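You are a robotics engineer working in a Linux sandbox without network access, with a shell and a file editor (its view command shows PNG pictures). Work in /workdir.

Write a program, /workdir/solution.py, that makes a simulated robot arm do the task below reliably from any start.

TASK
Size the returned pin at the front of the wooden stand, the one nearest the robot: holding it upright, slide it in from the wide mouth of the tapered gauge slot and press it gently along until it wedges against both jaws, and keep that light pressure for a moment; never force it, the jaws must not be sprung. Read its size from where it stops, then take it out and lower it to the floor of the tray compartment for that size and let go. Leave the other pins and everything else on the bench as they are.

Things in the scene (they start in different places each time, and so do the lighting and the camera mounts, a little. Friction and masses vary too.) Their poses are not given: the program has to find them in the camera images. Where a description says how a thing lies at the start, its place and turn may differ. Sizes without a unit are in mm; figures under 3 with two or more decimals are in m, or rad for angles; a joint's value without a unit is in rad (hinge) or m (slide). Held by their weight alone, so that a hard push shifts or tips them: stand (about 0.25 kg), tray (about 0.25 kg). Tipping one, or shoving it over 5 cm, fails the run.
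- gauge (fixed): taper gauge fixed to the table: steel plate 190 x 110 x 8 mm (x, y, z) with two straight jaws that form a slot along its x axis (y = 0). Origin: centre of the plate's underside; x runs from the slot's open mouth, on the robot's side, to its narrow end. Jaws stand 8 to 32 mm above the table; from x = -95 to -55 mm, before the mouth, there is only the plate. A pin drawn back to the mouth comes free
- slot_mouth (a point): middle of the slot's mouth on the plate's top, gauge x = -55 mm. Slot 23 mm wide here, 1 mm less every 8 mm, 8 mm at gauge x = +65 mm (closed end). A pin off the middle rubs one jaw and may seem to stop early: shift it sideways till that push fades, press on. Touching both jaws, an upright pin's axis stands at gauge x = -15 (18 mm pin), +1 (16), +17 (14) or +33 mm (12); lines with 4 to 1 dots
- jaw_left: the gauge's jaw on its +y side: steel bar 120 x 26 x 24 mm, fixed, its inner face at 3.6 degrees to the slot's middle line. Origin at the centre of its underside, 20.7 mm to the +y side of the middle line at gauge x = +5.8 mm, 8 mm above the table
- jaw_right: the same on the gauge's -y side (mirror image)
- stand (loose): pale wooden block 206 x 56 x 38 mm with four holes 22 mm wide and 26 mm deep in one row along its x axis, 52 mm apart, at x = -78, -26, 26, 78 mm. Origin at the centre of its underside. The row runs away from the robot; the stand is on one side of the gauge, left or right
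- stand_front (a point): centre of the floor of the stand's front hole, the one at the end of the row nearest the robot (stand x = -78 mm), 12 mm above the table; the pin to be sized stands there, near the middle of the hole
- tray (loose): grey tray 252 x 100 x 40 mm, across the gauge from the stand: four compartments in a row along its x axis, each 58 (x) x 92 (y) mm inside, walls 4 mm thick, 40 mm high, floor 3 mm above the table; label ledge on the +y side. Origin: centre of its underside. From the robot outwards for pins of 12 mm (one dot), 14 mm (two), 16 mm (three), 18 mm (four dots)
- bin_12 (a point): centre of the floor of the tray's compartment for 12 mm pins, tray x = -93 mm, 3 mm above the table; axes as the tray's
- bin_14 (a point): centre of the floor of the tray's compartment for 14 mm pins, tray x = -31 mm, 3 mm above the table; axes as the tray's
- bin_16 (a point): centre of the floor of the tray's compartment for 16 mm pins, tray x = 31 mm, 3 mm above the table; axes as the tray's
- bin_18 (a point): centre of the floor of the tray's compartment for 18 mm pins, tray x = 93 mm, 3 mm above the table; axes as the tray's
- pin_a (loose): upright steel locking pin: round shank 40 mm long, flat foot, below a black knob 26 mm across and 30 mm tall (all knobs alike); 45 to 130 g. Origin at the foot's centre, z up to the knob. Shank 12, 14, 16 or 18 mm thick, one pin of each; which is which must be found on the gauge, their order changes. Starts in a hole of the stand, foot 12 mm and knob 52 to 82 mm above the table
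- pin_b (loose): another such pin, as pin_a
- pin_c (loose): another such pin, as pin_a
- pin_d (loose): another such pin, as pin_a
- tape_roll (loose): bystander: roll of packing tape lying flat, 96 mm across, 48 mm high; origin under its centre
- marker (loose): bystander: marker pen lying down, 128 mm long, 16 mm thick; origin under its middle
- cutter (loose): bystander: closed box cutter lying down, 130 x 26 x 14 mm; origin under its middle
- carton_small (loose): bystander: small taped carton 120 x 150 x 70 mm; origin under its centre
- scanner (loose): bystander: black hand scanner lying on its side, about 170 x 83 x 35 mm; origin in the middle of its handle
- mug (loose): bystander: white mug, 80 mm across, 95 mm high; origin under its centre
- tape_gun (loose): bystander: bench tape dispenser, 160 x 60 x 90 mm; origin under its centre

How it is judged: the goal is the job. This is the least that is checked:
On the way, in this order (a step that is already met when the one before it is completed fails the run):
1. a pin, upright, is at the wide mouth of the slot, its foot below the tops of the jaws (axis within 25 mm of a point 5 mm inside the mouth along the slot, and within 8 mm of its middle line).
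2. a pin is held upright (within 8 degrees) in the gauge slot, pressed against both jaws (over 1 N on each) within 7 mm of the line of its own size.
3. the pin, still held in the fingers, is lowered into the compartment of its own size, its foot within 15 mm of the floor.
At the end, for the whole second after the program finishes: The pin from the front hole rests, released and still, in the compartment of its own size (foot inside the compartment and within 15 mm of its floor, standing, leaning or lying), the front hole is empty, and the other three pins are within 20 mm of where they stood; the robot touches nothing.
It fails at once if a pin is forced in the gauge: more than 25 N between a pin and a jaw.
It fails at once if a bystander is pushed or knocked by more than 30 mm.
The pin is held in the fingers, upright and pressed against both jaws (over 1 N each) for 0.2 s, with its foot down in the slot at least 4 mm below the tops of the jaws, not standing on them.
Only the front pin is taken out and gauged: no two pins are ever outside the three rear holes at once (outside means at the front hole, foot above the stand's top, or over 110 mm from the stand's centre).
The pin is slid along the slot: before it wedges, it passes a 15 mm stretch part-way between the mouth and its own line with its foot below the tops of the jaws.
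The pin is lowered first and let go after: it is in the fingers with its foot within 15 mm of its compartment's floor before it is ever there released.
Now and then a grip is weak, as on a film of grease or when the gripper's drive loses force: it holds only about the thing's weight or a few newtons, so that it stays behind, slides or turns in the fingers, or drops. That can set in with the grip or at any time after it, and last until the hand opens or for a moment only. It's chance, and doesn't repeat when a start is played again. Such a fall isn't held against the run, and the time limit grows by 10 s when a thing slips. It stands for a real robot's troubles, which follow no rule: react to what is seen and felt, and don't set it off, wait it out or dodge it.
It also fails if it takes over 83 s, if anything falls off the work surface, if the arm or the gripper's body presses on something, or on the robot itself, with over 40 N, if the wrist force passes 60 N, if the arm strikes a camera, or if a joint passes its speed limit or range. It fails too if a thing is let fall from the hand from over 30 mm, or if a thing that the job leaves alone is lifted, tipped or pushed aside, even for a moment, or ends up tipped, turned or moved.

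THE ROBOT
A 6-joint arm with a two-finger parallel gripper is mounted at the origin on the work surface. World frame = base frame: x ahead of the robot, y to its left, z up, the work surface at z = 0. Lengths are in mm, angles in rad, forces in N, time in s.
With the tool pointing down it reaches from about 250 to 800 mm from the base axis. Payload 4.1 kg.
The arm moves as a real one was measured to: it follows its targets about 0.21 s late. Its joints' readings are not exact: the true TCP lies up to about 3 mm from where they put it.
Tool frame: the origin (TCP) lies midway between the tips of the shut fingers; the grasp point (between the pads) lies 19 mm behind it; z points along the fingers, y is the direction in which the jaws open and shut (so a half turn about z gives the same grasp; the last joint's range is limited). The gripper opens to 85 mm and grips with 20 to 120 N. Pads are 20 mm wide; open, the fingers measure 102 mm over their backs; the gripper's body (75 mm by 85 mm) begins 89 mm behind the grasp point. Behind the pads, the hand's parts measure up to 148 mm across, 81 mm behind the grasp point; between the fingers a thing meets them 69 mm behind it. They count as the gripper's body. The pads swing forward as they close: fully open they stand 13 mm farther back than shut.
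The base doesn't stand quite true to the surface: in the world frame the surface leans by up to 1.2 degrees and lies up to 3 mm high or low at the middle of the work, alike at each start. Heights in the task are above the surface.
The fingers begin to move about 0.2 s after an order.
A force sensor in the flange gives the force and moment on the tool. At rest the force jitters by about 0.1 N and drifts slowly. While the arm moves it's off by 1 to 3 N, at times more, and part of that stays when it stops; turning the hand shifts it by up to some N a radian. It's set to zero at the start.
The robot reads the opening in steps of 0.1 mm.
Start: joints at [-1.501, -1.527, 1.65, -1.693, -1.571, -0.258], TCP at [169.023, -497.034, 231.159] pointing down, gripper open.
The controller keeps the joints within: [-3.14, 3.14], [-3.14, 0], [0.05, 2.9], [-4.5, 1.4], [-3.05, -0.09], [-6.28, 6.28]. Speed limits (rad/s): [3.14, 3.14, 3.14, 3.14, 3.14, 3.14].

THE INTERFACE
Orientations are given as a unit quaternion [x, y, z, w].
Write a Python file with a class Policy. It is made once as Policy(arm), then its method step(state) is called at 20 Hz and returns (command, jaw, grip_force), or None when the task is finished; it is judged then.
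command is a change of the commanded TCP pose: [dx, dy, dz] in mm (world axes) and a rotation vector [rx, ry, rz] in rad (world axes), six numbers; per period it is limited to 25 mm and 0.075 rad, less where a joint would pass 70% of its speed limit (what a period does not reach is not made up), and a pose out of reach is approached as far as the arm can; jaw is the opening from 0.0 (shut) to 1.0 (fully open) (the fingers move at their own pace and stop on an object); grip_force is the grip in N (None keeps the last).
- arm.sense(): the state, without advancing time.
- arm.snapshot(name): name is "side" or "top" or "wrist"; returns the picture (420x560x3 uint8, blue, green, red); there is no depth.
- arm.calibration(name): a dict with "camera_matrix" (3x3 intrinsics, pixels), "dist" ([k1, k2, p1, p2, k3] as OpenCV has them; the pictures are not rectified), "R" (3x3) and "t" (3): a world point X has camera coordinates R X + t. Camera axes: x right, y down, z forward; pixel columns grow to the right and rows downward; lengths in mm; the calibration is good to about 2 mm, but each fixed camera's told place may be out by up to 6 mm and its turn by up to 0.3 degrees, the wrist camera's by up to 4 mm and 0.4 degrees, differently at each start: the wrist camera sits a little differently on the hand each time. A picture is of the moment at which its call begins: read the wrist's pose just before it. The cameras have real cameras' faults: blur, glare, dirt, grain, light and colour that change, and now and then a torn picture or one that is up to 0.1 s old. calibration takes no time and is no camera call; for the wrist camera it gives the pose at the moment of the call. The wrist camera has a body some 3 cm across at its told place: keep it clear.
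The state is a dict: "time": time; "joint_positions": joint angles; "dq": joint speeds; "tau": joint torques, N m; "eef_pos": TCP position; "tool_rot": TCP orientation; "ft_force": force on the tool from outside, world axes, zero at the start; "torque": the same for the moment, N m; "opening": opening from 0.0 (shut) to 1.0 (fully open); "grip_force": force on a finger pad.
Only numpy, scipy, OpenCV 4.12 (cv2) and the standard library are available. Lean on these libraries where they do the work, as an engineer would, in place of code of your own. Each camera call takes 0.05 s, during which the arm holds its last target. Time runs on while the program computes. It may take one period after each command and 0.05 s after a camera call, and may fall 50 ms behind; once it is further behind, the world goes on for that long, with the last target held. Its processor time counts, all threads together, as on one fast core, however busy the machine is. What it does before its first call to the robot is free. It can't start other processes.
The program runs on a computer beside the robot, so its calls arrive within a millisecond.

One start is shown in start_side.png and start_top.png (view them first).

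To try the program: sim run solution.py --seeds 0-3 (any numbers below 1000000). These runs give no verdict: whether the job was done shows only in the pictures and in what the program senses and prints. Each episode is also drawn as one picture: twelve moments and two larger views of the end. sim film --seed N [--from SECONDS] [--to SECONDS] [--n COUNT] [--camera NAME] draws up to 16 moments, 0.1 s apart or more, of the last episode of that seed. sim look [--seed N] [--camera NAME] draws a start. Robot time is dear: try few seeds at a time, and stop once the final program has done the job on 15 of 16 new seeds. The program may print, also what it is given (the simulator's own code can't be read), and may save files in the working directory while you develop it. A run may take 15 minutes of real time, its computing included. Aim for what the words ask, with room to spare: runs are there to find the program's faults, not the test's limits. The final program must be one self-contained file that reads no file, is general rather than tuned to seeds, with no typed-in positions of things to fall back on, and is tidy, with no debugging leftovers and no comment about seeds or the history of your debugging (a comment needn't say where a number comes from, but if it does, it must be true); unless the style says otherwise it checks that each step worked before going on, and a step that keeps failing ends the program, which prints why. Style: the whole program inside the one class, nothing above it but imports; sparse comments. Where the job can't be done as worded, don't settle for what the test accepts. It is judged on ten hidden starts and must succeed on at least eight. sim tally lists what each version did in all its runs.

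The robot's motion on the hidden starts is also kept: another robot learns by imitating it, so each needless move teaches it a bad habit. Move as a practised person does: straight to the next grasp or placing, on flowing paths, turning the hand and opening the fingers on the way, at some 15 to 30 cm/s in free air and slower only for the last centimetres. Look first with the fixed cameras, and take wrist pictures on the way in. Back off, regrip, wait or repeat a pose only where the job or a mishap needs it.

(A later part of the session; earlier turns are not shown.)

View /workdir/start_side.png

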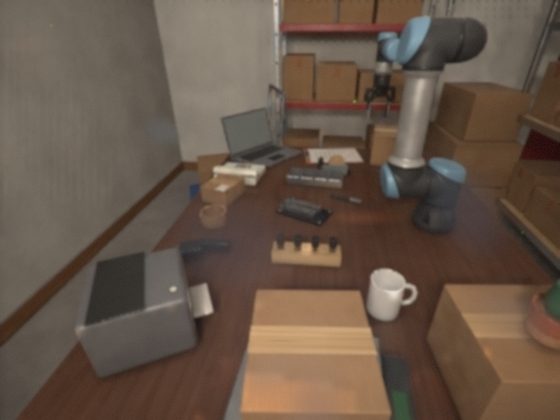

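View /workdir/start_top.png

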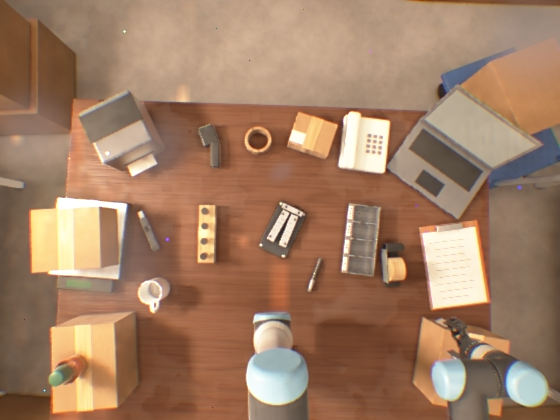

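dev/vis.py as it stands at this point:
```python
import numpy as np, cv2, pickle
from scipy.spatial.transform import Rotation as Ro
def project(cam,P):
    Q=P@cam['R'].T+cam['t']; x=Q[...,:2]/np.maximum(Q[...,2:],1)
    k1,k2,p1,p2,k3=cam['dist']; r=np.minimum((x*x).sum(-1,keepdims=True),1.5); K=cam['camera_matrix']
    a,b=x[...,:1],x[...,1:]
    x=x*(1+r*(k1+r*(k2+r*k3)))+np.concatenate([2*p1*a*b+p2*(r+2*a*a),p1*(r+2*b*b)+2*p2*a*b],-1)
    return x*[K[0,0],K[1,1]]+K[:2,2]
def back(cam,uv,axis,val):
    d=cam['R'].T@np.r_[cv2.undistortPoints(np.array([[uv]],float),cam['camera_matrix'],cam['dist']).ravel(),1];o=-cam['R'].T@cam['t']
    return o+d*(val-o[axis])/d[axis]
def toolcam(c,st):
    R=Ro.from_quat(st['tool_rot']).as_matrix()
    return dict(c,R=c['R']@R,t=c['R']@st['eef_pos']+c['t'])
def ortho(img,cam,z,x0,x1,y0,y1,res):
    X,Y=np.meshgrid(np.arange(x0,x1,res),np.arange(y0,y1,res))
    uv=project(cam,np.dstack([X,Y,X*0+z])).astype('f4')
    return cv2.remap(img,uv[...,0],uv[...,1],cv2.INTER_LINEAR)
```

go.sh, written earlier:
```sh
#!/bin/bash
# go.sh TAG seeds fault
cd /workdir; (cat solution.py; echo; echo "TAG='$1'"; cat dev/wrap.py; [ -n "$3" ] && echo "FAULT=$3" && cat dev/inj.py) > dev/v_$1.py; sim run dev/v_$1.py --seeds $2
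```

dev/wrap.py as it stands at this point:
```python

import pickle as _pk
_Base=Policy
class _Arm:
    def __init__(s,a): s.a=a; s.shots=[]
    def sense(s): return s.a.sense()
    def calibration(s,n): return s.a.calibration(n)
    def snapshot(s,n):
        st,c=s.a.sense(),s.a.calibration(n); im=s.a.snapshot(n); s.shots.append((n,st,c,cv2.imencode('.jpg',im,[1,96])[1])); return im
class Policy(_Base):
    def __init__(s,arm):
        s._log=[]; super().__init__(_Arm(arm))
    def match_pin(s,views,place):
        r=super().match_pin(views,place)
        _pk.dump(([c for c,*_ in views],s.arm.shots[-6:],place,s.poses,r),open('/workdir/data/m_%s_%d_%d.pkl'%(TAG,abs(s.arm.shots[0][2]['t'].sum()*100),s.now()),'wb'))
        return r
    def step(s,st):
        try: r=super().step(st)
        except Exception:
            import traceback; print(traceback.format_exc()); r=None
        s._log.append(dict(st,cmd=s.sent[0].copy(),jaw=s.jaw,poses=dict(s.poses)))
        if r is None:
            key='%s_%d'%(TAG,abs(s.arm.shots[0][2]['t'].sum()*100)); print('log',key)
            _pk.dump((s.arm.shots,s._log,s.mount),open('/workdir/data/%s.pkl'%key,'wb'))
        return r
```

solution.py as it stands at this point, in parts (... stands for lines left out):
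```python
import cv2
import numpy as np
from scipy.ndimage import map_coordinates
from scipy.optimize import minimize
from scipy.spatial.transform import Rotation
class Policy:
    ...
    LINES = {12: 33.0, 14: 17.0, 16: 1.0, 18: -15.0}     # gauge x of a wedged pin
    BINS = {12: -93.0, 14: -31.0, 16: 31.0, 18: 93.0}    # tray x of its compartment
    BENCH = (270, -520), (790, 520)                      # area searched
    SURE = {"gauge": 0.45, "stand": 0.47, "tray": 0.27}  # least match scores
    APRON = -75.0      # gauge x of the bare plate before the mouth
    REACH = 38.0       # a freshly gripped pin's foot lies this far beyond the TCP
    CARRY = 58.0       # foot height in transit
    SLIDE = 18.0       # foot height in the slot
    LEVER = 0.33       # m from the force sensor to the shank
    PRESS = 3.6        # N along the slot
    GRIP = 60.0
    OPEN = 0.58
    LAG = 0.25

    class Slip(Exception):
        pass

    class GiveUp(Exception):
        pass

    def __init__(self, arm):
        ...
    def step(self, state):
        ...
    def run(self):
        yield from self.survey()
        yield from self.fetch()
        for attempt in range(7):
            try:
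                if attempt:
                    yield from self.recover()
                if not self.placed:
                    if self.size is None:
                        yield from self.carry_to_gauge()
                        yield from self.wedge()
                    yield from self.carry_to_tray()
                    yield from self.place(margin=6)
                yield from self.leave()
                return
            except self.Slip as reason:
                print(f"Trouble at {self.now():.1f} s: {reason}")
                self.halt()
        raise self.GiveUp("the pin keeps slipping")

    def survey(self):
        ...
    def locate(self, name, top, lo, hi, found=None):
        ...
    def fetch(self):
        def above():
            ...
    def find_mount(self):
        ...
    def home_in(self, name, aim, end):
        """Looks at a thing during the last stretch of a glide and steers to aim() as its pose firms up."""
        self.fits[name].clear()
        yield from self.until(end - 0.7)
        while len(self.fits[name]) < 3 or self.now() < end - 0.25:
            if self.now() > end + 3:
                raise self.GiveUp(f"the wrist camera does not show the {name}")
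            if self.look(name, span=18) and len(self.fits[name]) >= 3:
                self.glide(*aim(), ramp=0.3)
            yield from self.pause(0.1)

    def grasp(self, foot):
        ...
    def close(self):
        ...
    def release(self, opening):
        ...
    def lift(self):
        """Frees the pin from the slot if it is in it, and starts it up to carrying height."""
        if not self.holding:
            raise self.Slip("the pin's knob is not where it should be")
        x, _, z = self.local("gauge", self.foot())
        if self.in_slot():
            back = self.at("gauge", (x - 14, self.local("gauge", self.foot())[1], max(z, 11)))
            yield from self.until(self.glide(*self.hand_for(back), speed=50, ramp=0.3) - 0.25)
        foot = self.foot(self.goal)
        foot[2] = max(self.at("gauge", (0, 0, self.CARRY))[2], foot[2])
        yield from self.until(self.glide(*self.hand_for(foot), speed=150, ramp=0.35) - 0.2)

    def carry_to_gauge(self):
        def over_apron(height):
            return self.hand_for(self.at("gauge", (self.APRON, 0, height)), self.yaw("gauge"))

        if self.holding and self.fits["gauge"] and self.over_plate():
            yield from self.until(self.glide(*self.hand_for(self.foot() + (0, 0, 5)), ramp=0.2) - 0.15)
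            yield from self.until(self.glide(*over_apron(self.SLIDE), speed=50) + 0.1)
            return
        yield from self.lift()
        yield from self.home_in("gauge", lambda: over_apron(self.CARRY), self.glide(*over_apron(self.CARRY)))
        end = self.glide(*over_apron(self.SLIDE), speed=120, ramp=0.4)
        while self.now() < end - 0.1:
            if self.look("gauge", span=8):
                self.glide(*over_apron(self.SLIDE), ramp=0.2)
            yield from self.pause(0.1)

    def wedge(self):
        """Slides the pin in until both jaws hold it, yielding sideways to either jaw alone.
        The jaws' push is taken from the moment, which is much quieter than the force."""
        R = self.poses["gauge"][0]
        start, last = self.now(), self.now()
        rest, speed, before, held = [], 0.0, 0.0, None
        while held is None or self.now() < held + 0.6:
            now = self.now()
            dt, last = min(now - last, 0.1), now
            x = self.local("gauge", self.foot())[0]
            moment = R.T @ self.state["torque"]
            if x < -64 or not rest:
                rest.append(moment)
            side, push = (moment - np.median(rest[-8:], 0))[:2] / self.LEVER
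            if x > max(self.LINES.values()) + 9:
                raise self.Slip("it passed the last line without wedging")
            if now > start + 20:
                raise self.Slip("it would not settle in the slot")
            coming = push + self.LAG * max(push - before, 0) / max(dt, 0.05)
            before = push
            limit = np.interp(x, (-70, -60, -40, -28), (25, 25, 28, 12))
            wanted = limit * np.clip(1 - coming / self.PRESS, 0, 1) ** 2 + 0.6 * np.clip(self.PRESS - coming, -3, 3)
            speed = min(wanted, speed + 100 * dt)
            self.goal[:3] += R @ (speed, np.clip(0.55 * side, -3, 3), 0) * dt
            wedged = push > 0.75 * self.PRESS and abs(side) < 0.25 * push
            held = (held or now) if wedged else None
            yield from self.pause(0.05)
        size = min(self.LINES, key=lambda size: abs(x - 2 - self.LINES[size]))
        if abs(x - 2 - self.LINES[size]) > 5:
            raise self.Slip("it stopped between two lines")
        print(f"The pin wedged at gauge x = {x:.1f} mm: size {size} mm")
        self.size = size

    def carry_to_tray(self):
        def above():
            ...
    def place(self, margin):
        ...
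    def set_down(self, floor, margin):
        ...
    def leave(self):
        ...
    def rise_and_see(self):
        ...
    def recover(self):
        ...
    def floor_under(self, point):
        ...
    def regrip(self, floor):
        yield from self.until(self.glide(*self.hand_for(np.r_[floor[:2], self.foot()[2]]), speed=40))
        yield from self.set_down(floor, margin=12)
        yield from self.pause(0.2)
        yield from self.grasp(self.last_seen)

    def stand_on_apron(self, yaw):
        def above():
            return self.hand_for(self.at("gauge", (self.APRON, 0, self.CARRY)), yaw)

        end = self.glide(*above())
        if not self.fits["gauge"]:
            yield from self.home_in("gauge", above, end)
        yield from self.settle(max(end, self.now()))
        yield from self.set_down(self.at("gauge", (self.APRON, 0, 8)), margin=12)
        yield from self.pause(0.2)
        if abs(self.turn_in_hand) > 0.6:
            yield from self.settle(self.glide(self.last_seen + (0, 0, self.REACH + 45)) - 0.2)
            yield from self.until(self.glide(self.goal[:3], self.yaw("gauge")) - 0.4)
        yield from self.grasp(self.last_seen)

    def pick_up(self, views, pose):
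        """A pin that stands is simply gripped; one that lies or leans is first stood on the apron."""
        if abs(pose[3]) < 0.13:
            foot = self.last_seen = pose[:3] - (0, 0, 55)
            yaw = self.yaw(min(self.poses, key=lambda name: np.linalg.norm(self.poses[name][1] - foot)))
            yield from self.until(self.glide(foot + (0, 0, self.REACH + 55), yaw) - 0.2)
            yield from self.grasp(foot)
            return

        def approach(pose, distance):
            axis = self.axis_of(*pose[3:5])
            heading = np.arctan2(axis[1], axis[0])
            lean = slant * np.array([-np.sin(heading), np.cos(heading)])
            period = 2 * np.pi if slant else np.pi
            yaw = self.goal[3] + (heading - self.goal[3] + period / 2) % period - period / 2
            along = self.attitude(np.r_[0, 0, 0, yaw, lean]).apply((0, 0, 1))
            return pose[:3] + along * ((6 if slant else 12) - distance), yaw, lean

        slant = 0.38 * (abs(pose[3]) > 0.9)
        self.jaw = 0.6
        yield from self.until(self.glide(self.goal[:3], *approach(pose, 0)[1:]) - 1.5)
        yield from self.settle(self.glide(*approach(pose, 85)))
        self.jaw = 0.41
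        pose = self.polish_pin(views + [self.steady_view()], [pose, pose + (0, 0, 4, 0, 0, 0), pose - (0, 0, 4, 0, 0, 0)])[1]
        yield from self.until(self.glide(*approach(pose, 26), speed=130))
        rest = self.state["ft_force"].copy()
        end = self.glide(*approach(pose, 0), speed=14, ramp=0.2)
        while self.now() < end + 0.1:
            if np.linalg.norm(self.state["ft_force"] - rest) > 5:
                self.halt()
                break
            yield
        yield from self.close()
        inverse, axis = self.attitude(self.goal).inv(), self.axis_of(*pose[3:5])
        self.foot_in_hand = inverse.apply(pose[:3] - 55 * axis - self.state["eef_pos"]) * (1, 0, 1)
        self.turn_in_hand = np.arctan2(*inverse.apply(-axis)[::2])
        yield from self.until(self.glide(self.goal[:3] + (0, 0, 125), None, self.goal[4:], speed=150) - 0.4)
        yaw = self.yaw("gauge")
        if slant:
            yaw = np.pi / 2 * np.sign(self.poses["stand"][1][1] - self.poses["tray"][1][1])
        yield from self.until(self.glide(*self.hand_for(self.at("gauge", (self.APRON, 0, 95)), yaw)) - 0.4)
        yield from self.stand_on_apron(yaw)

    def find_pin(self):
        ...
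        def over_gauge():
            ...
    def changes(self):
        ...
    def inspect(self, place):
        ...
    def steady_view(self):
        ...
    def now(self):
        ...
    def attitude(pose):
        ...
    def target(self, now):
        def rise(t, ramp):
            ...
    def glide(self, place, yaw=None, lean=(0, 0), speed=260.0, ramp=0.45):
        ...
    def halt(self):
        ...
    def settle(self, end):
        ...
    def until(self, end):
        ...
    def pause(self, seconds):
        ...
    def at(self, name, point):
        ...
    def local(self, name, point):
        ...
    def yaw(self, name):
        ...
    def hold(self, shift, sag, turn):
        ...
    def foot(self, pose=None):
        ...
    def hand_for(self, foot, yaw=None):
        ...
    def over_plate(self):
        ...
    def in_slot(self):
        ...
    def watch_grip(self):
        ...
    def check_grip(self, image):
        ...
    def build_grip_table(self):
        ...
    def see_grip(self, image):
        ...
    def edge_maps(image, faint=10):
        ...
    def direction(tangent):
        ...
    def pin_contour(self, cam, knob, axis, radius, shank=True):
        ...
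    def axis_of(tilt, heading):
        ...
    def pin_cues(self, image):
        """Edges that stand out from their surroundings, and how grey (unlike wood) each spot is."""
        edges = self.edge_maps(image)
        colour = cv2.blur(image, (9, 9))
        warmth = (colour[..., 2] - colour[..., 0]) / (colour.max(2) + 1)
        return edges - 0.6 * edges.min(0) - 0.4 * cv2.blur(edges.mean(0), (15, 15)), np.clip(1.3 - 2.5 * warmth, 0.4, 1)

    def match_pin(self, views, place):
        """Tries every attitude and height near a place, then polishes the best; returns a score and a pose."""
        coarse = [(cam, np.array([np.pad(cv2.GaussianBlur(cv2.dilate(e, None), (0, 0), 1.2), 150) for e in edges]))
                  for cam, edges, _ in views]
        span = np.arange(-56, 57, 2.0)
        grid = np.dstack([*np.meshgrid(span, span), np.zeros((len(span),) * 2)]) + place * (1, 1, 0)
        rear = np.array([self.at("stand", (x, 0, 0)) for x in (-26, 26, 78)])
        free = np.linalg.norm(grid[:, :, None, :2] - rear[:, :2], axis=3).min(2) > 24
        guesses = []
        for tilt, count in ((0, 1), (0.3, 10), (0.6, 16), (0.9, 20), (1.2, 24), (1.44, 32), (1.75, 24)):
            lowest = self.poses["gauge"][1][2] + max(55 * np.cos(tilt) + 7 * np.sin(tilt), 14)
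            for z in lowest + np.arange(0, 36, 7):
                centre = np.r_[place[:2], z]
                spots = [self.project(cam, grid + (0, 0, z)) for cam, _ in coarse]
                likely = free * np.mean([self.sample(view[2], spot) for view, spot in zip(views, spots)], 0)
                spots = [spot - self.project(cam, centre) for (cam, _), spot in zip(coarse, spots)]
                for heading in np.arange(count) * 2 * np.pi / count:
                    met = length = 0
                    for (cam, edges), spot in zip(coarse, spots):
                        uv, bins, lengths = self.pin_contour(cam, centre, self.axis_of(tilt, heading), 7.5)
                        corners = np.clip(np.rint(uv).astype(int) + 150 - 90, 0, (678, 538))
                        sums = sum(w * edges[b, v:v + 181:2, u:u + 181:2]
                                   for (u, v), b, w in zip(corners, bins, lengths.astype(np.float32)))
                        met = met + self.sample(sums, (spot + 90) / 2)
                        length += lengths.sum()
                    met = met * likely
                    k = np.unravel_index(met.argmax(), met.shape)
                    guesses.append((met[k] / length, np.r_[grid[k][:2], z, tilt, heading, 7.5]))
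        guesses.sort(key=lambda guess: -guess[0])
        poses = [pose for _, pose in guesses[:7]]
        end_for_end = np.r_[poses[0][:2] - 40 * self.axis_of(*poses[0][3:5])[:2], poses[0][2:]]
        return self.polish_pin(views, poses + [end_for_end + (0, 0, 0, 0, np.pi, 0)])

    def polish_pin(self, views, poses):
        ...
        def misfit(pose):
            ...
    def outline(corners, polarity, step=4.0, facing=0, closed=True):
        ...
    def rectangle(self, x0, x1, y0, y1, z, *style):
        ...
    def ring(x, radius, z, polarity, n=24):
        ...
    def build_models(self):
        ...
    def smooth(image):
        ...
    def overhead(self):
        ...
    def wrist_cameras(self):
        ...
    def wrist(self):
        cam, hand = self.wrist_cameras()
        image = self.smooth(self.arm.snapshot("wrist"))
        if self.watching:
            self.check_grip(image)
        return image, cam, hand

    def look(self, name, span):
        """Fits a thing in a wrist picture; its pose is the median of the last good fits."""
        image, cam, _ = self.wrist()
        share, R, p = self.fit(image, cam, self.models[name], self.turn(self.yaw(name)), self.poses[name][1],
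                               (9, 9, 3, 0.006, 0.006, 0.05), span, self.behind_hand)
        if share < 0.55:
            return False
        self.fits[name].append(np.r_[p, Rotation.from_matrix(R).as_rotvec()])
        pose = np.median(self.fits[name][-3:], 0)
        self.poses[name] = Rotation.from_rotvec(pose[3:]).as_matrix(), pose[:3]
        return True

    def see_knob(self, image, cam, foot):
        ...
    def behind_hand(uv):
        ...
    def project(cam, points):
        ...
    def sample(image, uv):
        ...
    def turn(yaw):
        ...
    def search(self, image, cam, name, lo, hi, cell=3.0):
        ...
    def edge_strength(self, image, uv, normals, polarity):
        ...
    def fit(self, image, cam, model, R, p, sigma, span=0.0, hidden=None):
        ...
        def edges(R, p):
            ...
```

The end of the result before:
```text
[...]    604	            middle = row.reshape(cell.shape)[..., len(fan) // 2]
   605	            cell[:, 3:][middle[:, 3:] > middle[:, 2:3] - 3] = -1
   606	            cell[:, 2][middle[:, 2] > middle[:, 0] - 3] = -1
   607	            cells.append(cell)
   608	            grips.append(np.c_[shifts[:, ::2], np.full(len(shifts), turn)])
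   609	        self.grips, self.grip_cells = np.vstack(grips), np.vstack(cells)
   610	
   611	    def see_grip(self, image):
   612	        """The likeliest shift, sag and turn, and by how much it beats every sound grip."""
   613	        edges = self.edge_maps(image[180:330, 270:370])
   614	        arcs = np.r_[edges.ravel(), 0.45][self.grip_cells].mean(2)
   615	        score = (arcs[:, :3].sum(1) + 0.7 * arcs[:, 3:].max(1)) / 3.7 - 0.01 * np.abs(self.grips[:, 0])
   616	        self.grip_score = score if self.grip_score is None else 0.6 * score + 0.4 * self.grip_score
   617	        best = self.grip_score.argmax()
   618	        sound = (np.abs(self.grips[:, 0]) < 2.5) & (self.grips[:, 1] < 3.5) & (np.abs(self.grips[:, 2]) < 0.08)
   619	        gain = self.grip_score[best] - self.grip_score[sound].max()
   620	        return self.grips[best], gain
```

```bash
cd /workdir/dev; cat > t11.py <<'E'
from vis import *
import sys,glob,time; sys.path.insert(0,'..')
from solution import Policy
P=Policy(None)
for f in sys.argv[1:]:
    sh,log,m=pickle.load(open(f,'rb'))
    for a,l in zip(log,log[1:]):
      if l['grip_force']>30 and a['grip_force']<=30 and log[log.index(l) if 0 else 0]:
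        foot=l['eef_pos']-(0,0,38);dz=np.arange(-12,13,3);sc=0
        for s in [s for s in sh if s[0]=='wrist' and s[1]['time']<l['time']][-2:]:
            c=dict(s[2]);c['t']=c['t']+c['R']@Ro.from_quat(s[1]['tool_rot']).apply(m);im=P.smooth(cv2.imdecode(s[3],1) if s[3].ndim<3 else s[3])
            sc=sc+np.array([P.see_knob(im,c,foot+(0,0,d))[0] for d in dz])/2
        print(f[8:],round(l['time'],1),dz[sc.argmax()],sc.round(2))
E
python3 t11.py ../data/[be-j]_*
```

```text
b_176384.pkl 3.5 12 [0.25 0.26 0.28 0.28 0.28 0.29 0.3  0.3  0.3 ]
b_177062.pkl 3.6 9 [0.27 0.28 0.28 0.28 0.28 0.28 0.29 0.29 0.29]
b_180555.pkl 7.1 9 [0.21 0.25 0.27 0.29 0.3  0.3  0.31 0.31 0.31]
b_180590.pkl 3.5 6 [0.22 0.23 0.24 0.25 0.27 0.28 0.29 0.29 0.28]
e_176904.pkl 4.9 12 [0.19 0.22 0.25 0.27 0.29 0.3  0.31 0.32 0.34]
e_176904.pkl 20.3 12 [0.12 0.13 0.14 0.14 0.14 0.15 0.15 0.16 0.17]
e_176904.pkl 33.8 3 [0.25 0.26 0.28 0.29 0.3  0.31 0.3  0.29 0.3 ]
f_176987.pkl 5.4 12 [0.26 0.28 0.3  0.31 0.32 0.33 0.34 0.35 0.36]
f_176987.pkl 32.2 12 [0.07 0.07 0.06 0.06 0.06 0.06 0.07 0.07 0.07]
f_176987.pkl 45.5 0 [0.3  0.32 0.35 0.36 0.37 0.36 0.35 0.32 0.32]
g_177767.pkl 3.7 9 [0.25 0.26 0.27 0.27 0.28 0.28 0.28 0.29 0.28]
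g_177767.pkl 27.7 12 [0.1  0.09 0.1  0.1  0.1  0.1  0.1  0.1  0.1 ]
g_177767.pkl 60.5 12 [0.07 0.08 0.08 0.09 0.1  0.1  0.11 0.12 0.13]
g_177767.pkl 74.6 3 [0.22 0.24 0.25 0.27 0.28 0.28 0.27 0.27 0.27]
h_178963.pkl 3.5 -12 [0.29 0.28 0.28 0.28 0.28 0.28 0.28 0.26 0.25]
h_178963.pkl 7.8 9 [0.15 0.14 0.15 0.18 0.19 0.24 0.28 0.29 0.29]
h_178963.pkl 33.1 -3 [0.24 0.24 0.25 0.26 0.19 0.11 0.09 0.09 0.09]
h_178963.pkl 44.5 0 [0.27 0.27 0.28 0.28 0.28 0.28 0.28 0.28 0.28]
i_178397.pkl 3.4 9 [0.22 0.24 0.26 0.27 0.27 0.28 0.29 0.3  0.29]
i_178397.pkl 8.1 3 [0.14 0.15 0.16 0.16 0.18 0.19 0.17 0.18 0.19]
i_178397.pkl 9.2 -6 [0.2  0.21 0.21 0.19 0.16 0.14 0.14 0.14 0.15]
i_178397.pkl 12.0 6 [0.15 0.17 0.2  0.23 0.25 0.26 0.29 0.28 0.26]
j_179208.pkl 5.0 9 [0.23 0.24 0.25 0.27 0.28 0.3  0.31 0.31 0.31]
j_179208.pkl 7.1 6 [0.12 0.12 0.12 0.13 0.13 0.13 0.14 0.13 0.13]
j_179208.pkl 11.6 3 [0.21 0.23 0.25 0.27 0.28 0.28 0.27 0.23 0.21]
j_179208.pkl 22.1 -12 [0.25 0.24 0.21 0.19 0.18 0.13 0.12 0.12 0.13]
```

```bash
cd /workdir; python3 - <<'E'
s=open('solution.py').read()
def rep(a,b):
    global s
    assert a in s,a
    s=s.replace(a,b)
rep('''        yield from self.pause(0.2)
        yield from self.grasp(self.last_seen)
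''','''        yield from self.pause(0.2)
        may_stay_wedged = self.in_slot()
        yield from self.grasp(self.last_seen + (0, 0, 4 * may_stay_wedged))
''')
rep("if self.look(name, span=18) and","if self.look(name, 18, 0.55 if self.now() < end else 0.4) and")
rep('self.look("gauge", span=8)','self.look("gauge", 8, 0.55)')
rep("def look(self, name, span):","def look(self, name, span, least):")
rep("if share < 0.55:","if share < least:")
rep("# m from the force sensor to the shank","# N m of sensed moment per N on the shank")
rep('''    GRIP = 60.0
    OPEN = 0.58
    LAG = 0.25
''','''    GRIP = 60.0        # N
    OPEN = 0.58        # jaw order for coming down on a knob
    LAG = 0.25         # s by which the arm trails its targets
''')
rep('''        size = min(self.LINES, key=lambda size: abs(x - 2 - self.LINES[size]))
        if abs(x - 2 - self.LINES[size]) > 5:''','''        x -= 2  # the fingers' give under the press
        size = min(self.LINES, key=lambda size: abs(x - self.LINES[size]))
        if abs(x - self.LINES[size]) > 5:''')
rep('''        x, _, z = self.local("gauge", self.foot())
        if self.in_slot():
            back = self.at("gauge", (x - 14, self.local("gauge", self.foot())[1], max(z, 11)))''','''        if self.in_slot():
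            x, y, z = self.local("gauge", self.foot())
            back = self.at("gauge", (x - 14, y, max(z, 14)))''')
rep('''        pose = self.polish_pin(views + [self.steady_view()], [pose, pose + (0, 0, 4, 0, 0, 0), pose - (0, 0, 4, 0, 0, 0)])[1]''','''        pose = self.polish_pin(views + [self.steady_view()], [pose + (0, 0, z, 0, 0, 0) for z in (-4, 0, 4)])[1]''')
rep('''            print(f"Trouble''','''            print(f"Trouble''')
open('solution.py','w').write(s)
s=open('dev/wrap.py').read()
s=s.replace("    def match_pin(","""    def wedge(s):
        n=len(s._log); yield from super().wedge()
        R=s.poses['gauge'][0]; M=np.array([R.T@l['torque'] for l in s._log[n:]]); M=(M-np.median(M[2:10],0))/.33
        print(' wedge %.1fs side max %.1f end %.1f; push max %.1f end %.1f'%(s.now()-s._log[n]['time'],abs(M[:,0]).max(),M[-1,0],M[:,1].max(),M[-1,1]))
    def set_down(s,floor,margin):
        yield from super().set_down(floor,margin); print(' touch %.1f'%(s.foot()[2]-floor[2]))
    def see_grip(s,im):
        r=super().see_grip(im)
        if r[1]>.03: print(' grip %.2f'%s.now(),r[0].round(2),round(r[1],3))
        return r
    def match_pin(""").replace("        r=super().match_pin(views,place)\n","        r=super().match_pin(views,place); print(' match',place.round(),round(r[0],2),r[1].round(2).tolist())\n")
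open('dev/wrap.py','w').write(s)
E
rm data/[a-j]_*; dev/go.sh n 100-107
```

```text
seed 100: ran (20.57 s, 0.23 s of it while the program computed)
  peaks (forces smoothed over 0.04 s; joint_speed as a share of its limit): {'wrist_N': 12.06, 'joint_speed': 0.29}
  printed:
    The pin wedged at gauge x = 19.1 mm: size 14 mm
     wedge 6.9s side max 1.3 end -0.0; push max 4.6 end 3.9
     touch 3.2
    The 14 mm pin is in its compartment
    log n_177158
seed 101: ran (20.64 s, 0.24 s of it while the program computed)
  peaks (forces smoothed over 0.04 s; joint_speed as a share of its limit): {'wrist_N': 8.87, 'joint_speed': 0.2}
  printed:
    The pin wedged at gauge x = 34.4 mm: size 12 mm
     wedge 8.1s side max 1.2 end -0.2; push max 3.8 end 3.5
     touch 3.5
    The 12 mm pin is in its compartment
    log n_175445
seed 102: ran (17.88 s, 0.23 s of it while the program computed)
  peaks (forces smoothed over 0.04 s; joint_speed as a share of its limit): {'wrist_N': 9.58, 'joint_speed': 0.27}
  printed:
    The pin wedged at gauge x = 2.1 mm: size 16 mm
     wedge 5.2s side max 0.6 end 0.1; push max 4.4 end 3.5
     touch 2.2
    The 16 mm pin is in its compartment
    log n_180017
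seed 103: ran (20.22 s, 0.23 s of it while the program computed)
  peaks (forces smoothed over 0.04 s; joint_speed as a share of its limit): {'wrist_N': 10.02, 'joint_speed': 0.3}
  printed:
    The pin wedged at gauge x = 19.2 mm: size 14 mm
     wedge 6.7s side max 0.5 end -0.4; push max 5.1 end 4.3
     touch 2.8
    The 14 mm pin is in its compartment
    log n_176452
seed 104: ran (18.02 s, 0.22 s of it while the program computed)
  peaks (forces smoothed over 0.04 s; joint_speed as a share of its limit): {'wrist_N': 9.97, 'joint_speed': 0.31}
  printed:
    The pin wedged at gauge x = -14.0 mm: size 18 mm
     wedge 4.0s side max 0.5 end 0.0; push max 5.1 end 3.8
     touch -0.2
    The 18 mm pin is in its compartment
    log n_175252
seed 105: ran (16.77 s, 0.28 s of it while the program computed)
  peaks (forces smoothed over 0.04 s; joint_speed as a share of its limit): {'wrist_N': 11.89, 'joint_speed': 0.21}
  printed:
    The pin wedged at gauge x = -14.7 mm: size 18 mm
     wedge 4.5s side max 1.4 end -0.1; push max 4.4 end 3.7
     touch 2.4
    The 18 mm pin is in its compartment
    log n_177134
seed 106: ran (21.9 s, 0.3 s of it while the program computed)
  peaks (forces smoothed over 0.04 s; joint_speed as a share of its limit): {'wrist_N': 15.53, 'joint_speed': 0.28}
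  printed:
    The pin wedged at gauge x = 34.9 mm: size 12 mm
     wedge 8.1s side max 1.1 end -0.1; push max 3.4 end 3.4
     touch 5.2
    The 12 mm pin is in its compartment
    log n_180005
seed 107: ran (16.6 s, 0.25 s of it while the program computed)
  peaks (forces smoothed over 0.04 s; joint_speed as a share of its limit): {'wrist_N': 7.77, 'joint_speed': 0.27}
  printed:
    The pin wedged at gauge x = -12.8 mm: size 18 mm
     wedge 4.4s side max 1.2 end -0.3; push max 5.1 end 4.2
     touch 1.2
    The 18 mm pin is in its compartment
    log n_175877
seed 100 drawn, picture: /workdir/pics/film_25_100.png
seed 101 drawn, picture: /workdir/pics/film_25_101.png
seed 102 drawn, picture: /workdir/pics/film_25_102.png
seed 103 drawn, picture: /workdir/pics/film_25_103.png
seed 104 drawn, picture: /workdir/pics/film_25_104.png
seed 105 drawn, picture: /workdir/pics/film_25_105.png
seed 106 drawn, picture: /workdir/pics/film_25_106.png
seed 107 drawn, picture: /workdir/pics/film_25_107.png
8 run
```

```bash
cd /workdir/dev; python3 - <<'E'
from vis import *
import glob
W=np.full((8*130,1500,3),255,'u1')
for k,f in enumerate(sorted(glob.glob('../data/n_*.pkl'))):
    sh,log,m=pickle.load(open(f,'rb'))
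    i=max(j for j,l in enumerate(log) if l['jaw']==0)
    P=log[-1]['poses'];print(f[8:],m.round(1),{n:round(P[n][1][2],1) for n in P})
    print('  z ',*['%5.1f'%(l['eef_pos'][2]-P['tray'][1][2]-41) for l in log[i-12:i+7]])
    print('  Fz',*['%5.1f'%l['ft_force'][2] for l in log[i-12:i+7]])
    t=np.array([l['time'] for l in log]);p=np.array([l['eef_pos'] for l in log]);v=np.linalg.norm(np.diff(p,axis=0),axis=1)/np.diff(t)
    cv2.polylines(W,[np.c_[t[1:]*68,k*130+125-v/3].astype('i4')],False,(200,0,0));cv2.polylines(W,[np.c_[t*68,k*130+125-p[:,2]/2].astype('i4')],False,(0,140,0))
cv2.imwrite('../pics/a.png',W)
ims=[cv2.resize(cv2.imread('../pics/film_25_%d.png'%s)[675:],None,fx=.75,fy=.75) for s in range(100,108)]
cv2.imwrite('../pics/b.png',np.vstack([np.hstack(ims[i:i+2]) for i in range(0,8,2)]))
E
```

View /workdir/pics/a.png

View /workdir/pics/b.png

```text
n_175252.pkl [-1.2 -0.6 -1.5] {'gauge': np.float64(0.3), 'stand': np.float64(4.8), 'tray': np.float64(-0.1)}
  z    4.3   3.9   3.5   3.1   2.8   2.4   2.0   1.7   1.3   1.0   0.7   0.3  -0.0  -0.2  -0.3  -0.3  -0.2  -0.2  -0.3
  Fz  -0.7  -0.1  -0.1  -0.7  -0.5  -0.1   0.1  -0.1  -0.9  -1.1  -1.0  -0.5   0.2   5.6   9.4   9.1   6.4   4.7   0.7
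n_175445.pkl [-0.9  0.7 -1.4] {'gauge': np.float64(1.7), 'stand': np.float64(3.5), 'tray': np.float64(6.1)}
  z   29.7  19.9  16.3  13.3  11.0   9.2   8.0   7.1   6.4   5.8   5.3   4.8   4.4   4.1   4.0   3.9   4.0   4.0   3.9
  Fz  -0.4  -1.2  -0.6  -0.4  -0.3   0.1  -0.3  -0.3  -0.3   0.3  -0.1  -0.0   0.1   4.1   9.1   9.6   7.2   5.2   0.4
n_175877.pkl [1.5 0.8 0.3] {'gauge': np.float64(-0.5), 'stand': np.float64(-0.3), 'tray': np.float64(3.4)}
  z    7.5   6.5   5.8   5.2   4.7   4.3   3.9   3.5   3.1   2.8   2.4   2.1   1.7   1.3   1.2   1.2   1.3   1.3   1.2
  Fz  -0.4  -0.5  -0.4  -0.2  -0.4  -0.3  -0.4  -0.2  -0.7  -0.6  -1.1  -0.7  -0.6   1.8   5.7   5.8   4.3   3.3   0.3
n_176452.pkl [-0.3  1.5 -0.4] {'gauge': np.float64(0.5), 'stand': np.float64(7.0), 'tray': np.float64(-0.7)}
  z   15.9  12.9  10.5   8.8   7.5   6.6   5.9   5.3   4.8   4.3   4.0   3.6   3.2   2.9   2.8   2.8   2.8   2.8   2.8
  Fz  -1.3  -1.1  -1.0  -1.2  -1.0  -1.2  -0.8  -1.3  -0.5  -0.6  -0.5  -0.4  -0.3   5.2  10.0  10.1   7.3   5.2   0.3
n_177134.pkl [ 1.6  3.9 -0.9] {'gauge': np.float64(1.7), 'stand': np.float64(2.0), 'tray': np.float64(5.6)}
  z   12.5  10.3   8.5   7.3   6.4   5.7   5.1   4.6   4.1   3.8   3.3   3.0   2.6   2.5   2.4   2.5   2.4   2.5   2.3
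  Fz  -0.7  -0.5  -1.3  -1.4  -0.6  -0.6  -0.7  -0.2  -0.4  -0.4  -0.3   0.1  -0.3   5.6   8.7   8.5   6.3   4.4  -0.1
n_177158.pkl [-1.5 -0.6 -1.7] {'gauge': np.float64(0.0), 'stand': np.float64(8.4), 'tray': np.float64(-0.3)}
  z   19.6  16.0  13.0  10.6   8.9   7.6   6.7   6.0   5.4   4.9   4.5   4.0   3.6   3.4   3.3   3.4   3.4   3.4   3.3
  Fz  -1.0  -0.1  -0.4  -0.5  -0.0   0.0   0.4   0.3   0.1   0.0   0.4   0.6   0.6   8.2  12.8  12.5   9.6   7.1   0.9
n_180005.pkl [ 1.   0.7 -1.9] {'gauge': np.float64(0.4), 'stand': np.float64(9.7), 'tray': np.float64(-0.8)}
  z   51.4  44.6  40.7  35.6  29.9  19.8  16.1  13.0  10.7   9.0   7.7   6.8   6.1   5.5   5.4   5.4   5.4   5.5   5.4
  Fz  -0.5  -0.1   1.9   0.5   0.6  -0.7   0.3  -0.6  -1.0  -1.0  -0.9  -0.3  -0.1   8.5  16.0  16.4  12.3   8.8   1.0
n_180017.pkl [ 2.2 -0.   1.1] {'gauge': np.float64(-1.0), 'stand': np.float64(-0.2), 'tray': np.float64(3.6)}
  z   10.4   8.7   7.5   6.5   5.8   5.3   4.8   4.3   3.9   3.5   3.1   2.8   2.4   2.3   2.2   2.2   2.3   2.3   2.1
  Fz  -1.2  -1.2  -1.7  -1.2  -1.5  -1.3  -1.4  -0.9  -0.8  -0.9  -1.0  -0.6  -0.7   5.5   9.2   9.2   6.6   4.6   0.4
```

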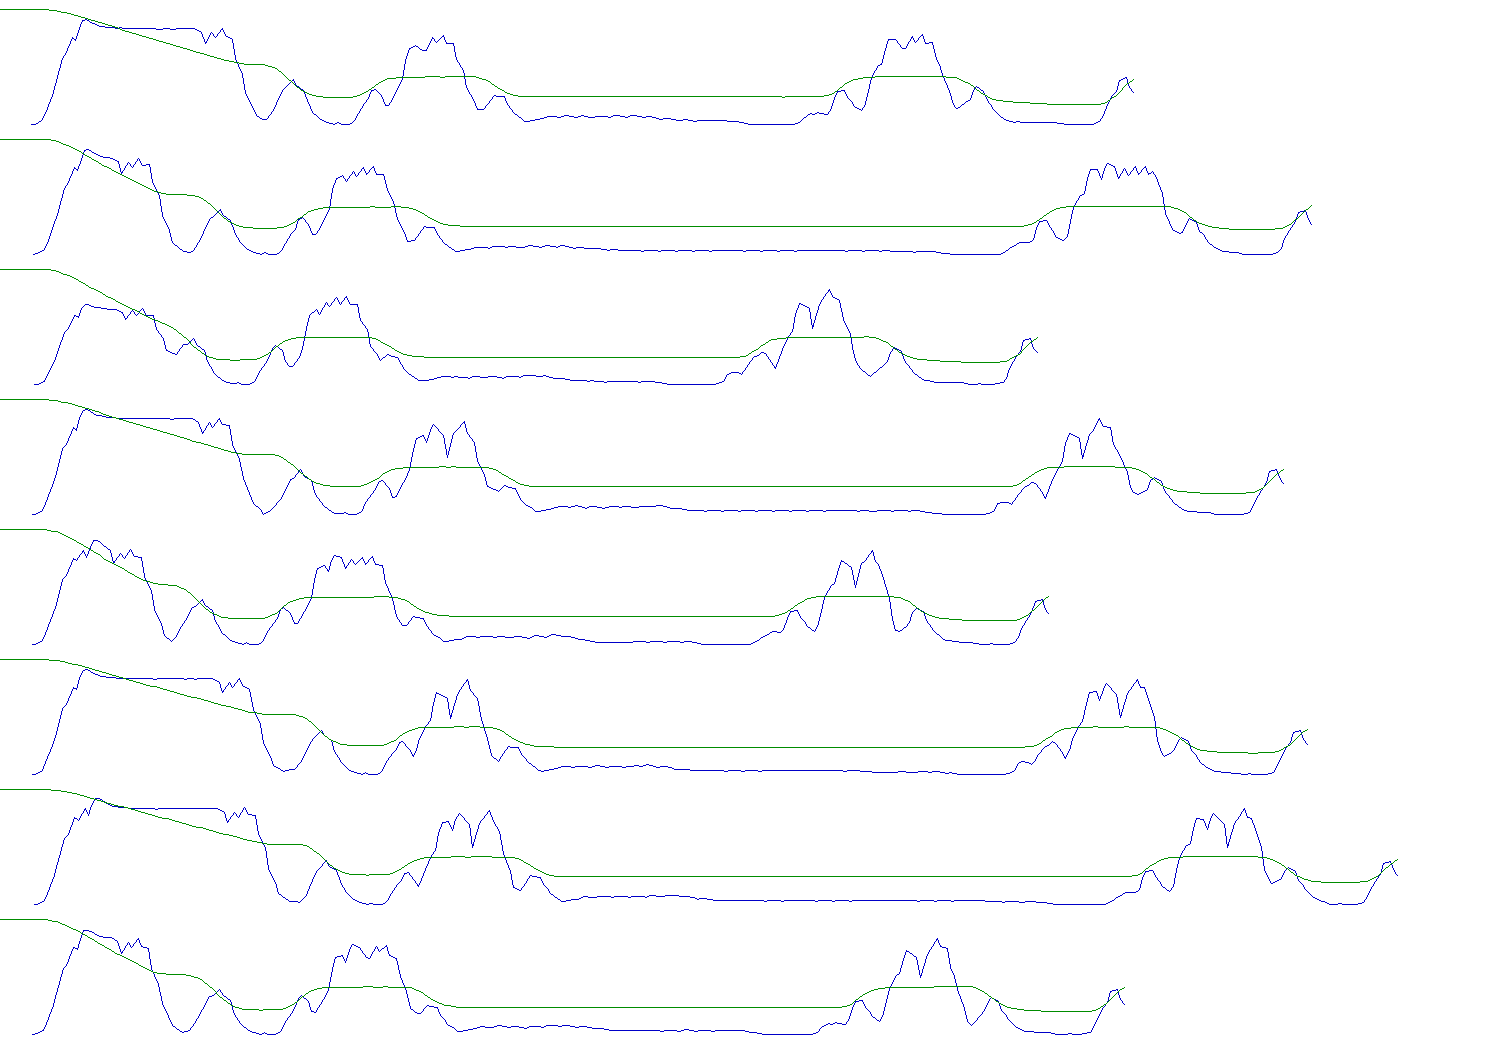

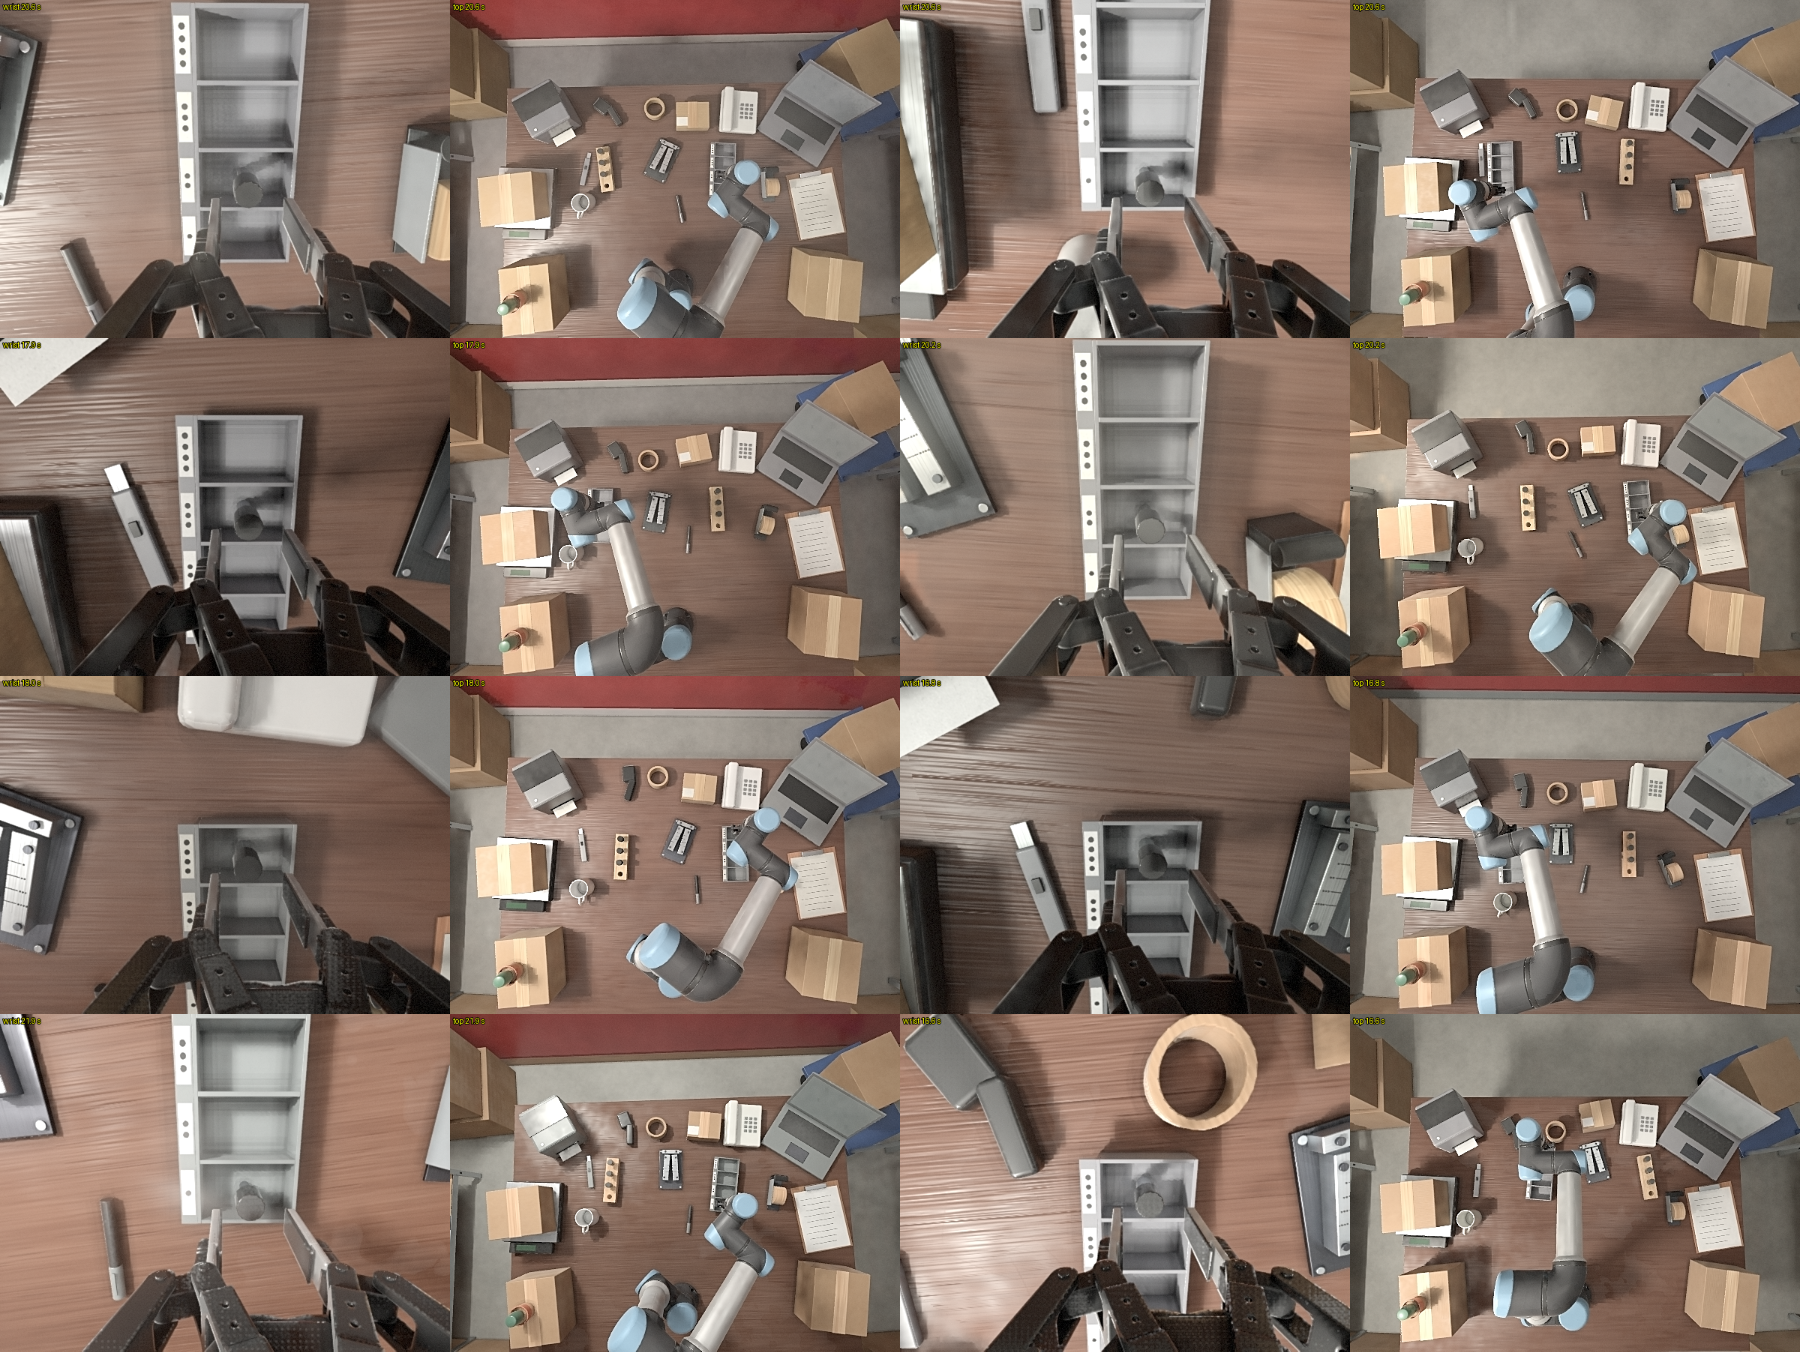

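```bash
cd /workdir/dev; cat > t12.py <<'E'
from vis import *
import sys,glob,time; sys.path.insert(0,'..')
from solution import Policy
P=Policy(None)
for f in sorted(glob.glob('../data/n_*.pkl')):
    sh,log,m=pickle.load(open(f,'rb'));l=[l for l in log if l['grip_force']>30][0];R,p=l['poses']['stand'];o=[]
    i=max(j for j,k in enumerate(log) if k['jaw']==0);T=log[-1]['poses']['tray'];e=log[i+3]['eef_pos'];touch=(T[0].T@(e-T[1]))[2]-41
    for s in [s for s in sh if s[0]=='wrist' and s[1]['time']<l['time']][5:]:
        c=dict(s[2]);c['t']=c['t']+c['R']@Ro.from_quat(s[1]['tool_rot']).apply(m);im=P.smooth(cv2.imdecode(s[3],1))
        q,R2,p2=P.fit(im,c,P.models['stand'],P.turn(np.arctan2(R[1,0],R[0,0])),p,(9,9,3,.006,.006,.05),10,P.behind_hand)
        o.append('%.1f(%.2f)'%(l['cmd'][2]-38-(p2+R2@(-78,0,12))[2],q))
    print(f[8:],'touch %.1f'%touch,*o)
E
python3 t12.py
```

```text
n_175252.pkl touch -0.2 1.5(0.53) 1.2(0.55) -0.1(0.56) 0.0(0.63) -4.1(0.74) -2.9(0.82) -2.2(0.92) -1.9(0.95) -1.6(0.95) 0.8(0.85) -1.4(0.88)
n_175445.pkl touch 3.5 3.7(0.40) 4.7(0.49) 2.5(0.32) 2.3(0.76) -0.8(0.64) -0.6(0.81) 0.3(0.81) 0.5(0.92) 0.5(0.91) 0.8(0.89) 1.0(0.90) 1.1(0.89)
n_175877.pkl touch 1.2 -0.3(0.70) 2.2(0.64) -0.4(0.56) -2.5(0.76) -1.4(0.83) -1.9(0.83) -1.7(0.85) -1.1(0.94) -0.7(0.90)
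n_176452.pkl touch 2.8 -1.2(0.44) 2.4(0.45) 2.9(0.42) 0.9(0.54) -7.2(0.71) 0.8(0.42) -1.3(0.77) -0.1(0.81) -0.4(0.80) -1.0(0.85) 1.3(0.86) 1.0(0.85)
n_177134.pkl touch 2.6 4.0(0.47) 1.9(0.56) 1.7(0.61) -0.1(0.65) -2.2(0.69) 1.2(0.51) -0.2(0.91) 0.2(0.95) -0.6(0.90) 0.1(0.94) 1.0(0.94)
n_177158.pkl touch 3.3 0.9(0.51) 0.9(0.43) 0.9(0.49) 1.5(0.62) -1.2(0.71) 0.0(0.85) 1.1(0.97) 1.3(0.98) 1.3(0.97) 1.3(0.98) 1.7(0.98) 1.8(0.96)
n_180005.pkl touch 5.3 0.4(0.55) 1.6(0.49) 1.9(0.53) 3.8(0.59) -3.2(0.66) -0.1(0.78) 1.6(0.91) 1.9(0.90) 2.1(0.92) 2.0(0.89) 2.4(0.88) 2.8(0.86)
n_180017.pkl touch 2.2 3.8(0.30) 3.5(0.54) 10.2(0.32) 2.3(0.83) -0.2(0.83) 0.1(0.93) 0.2(0.99) 0.3(1.00) 0.5(0.99) 0.6(1.00) 0.7(1.00) 0.8(0.97)
```

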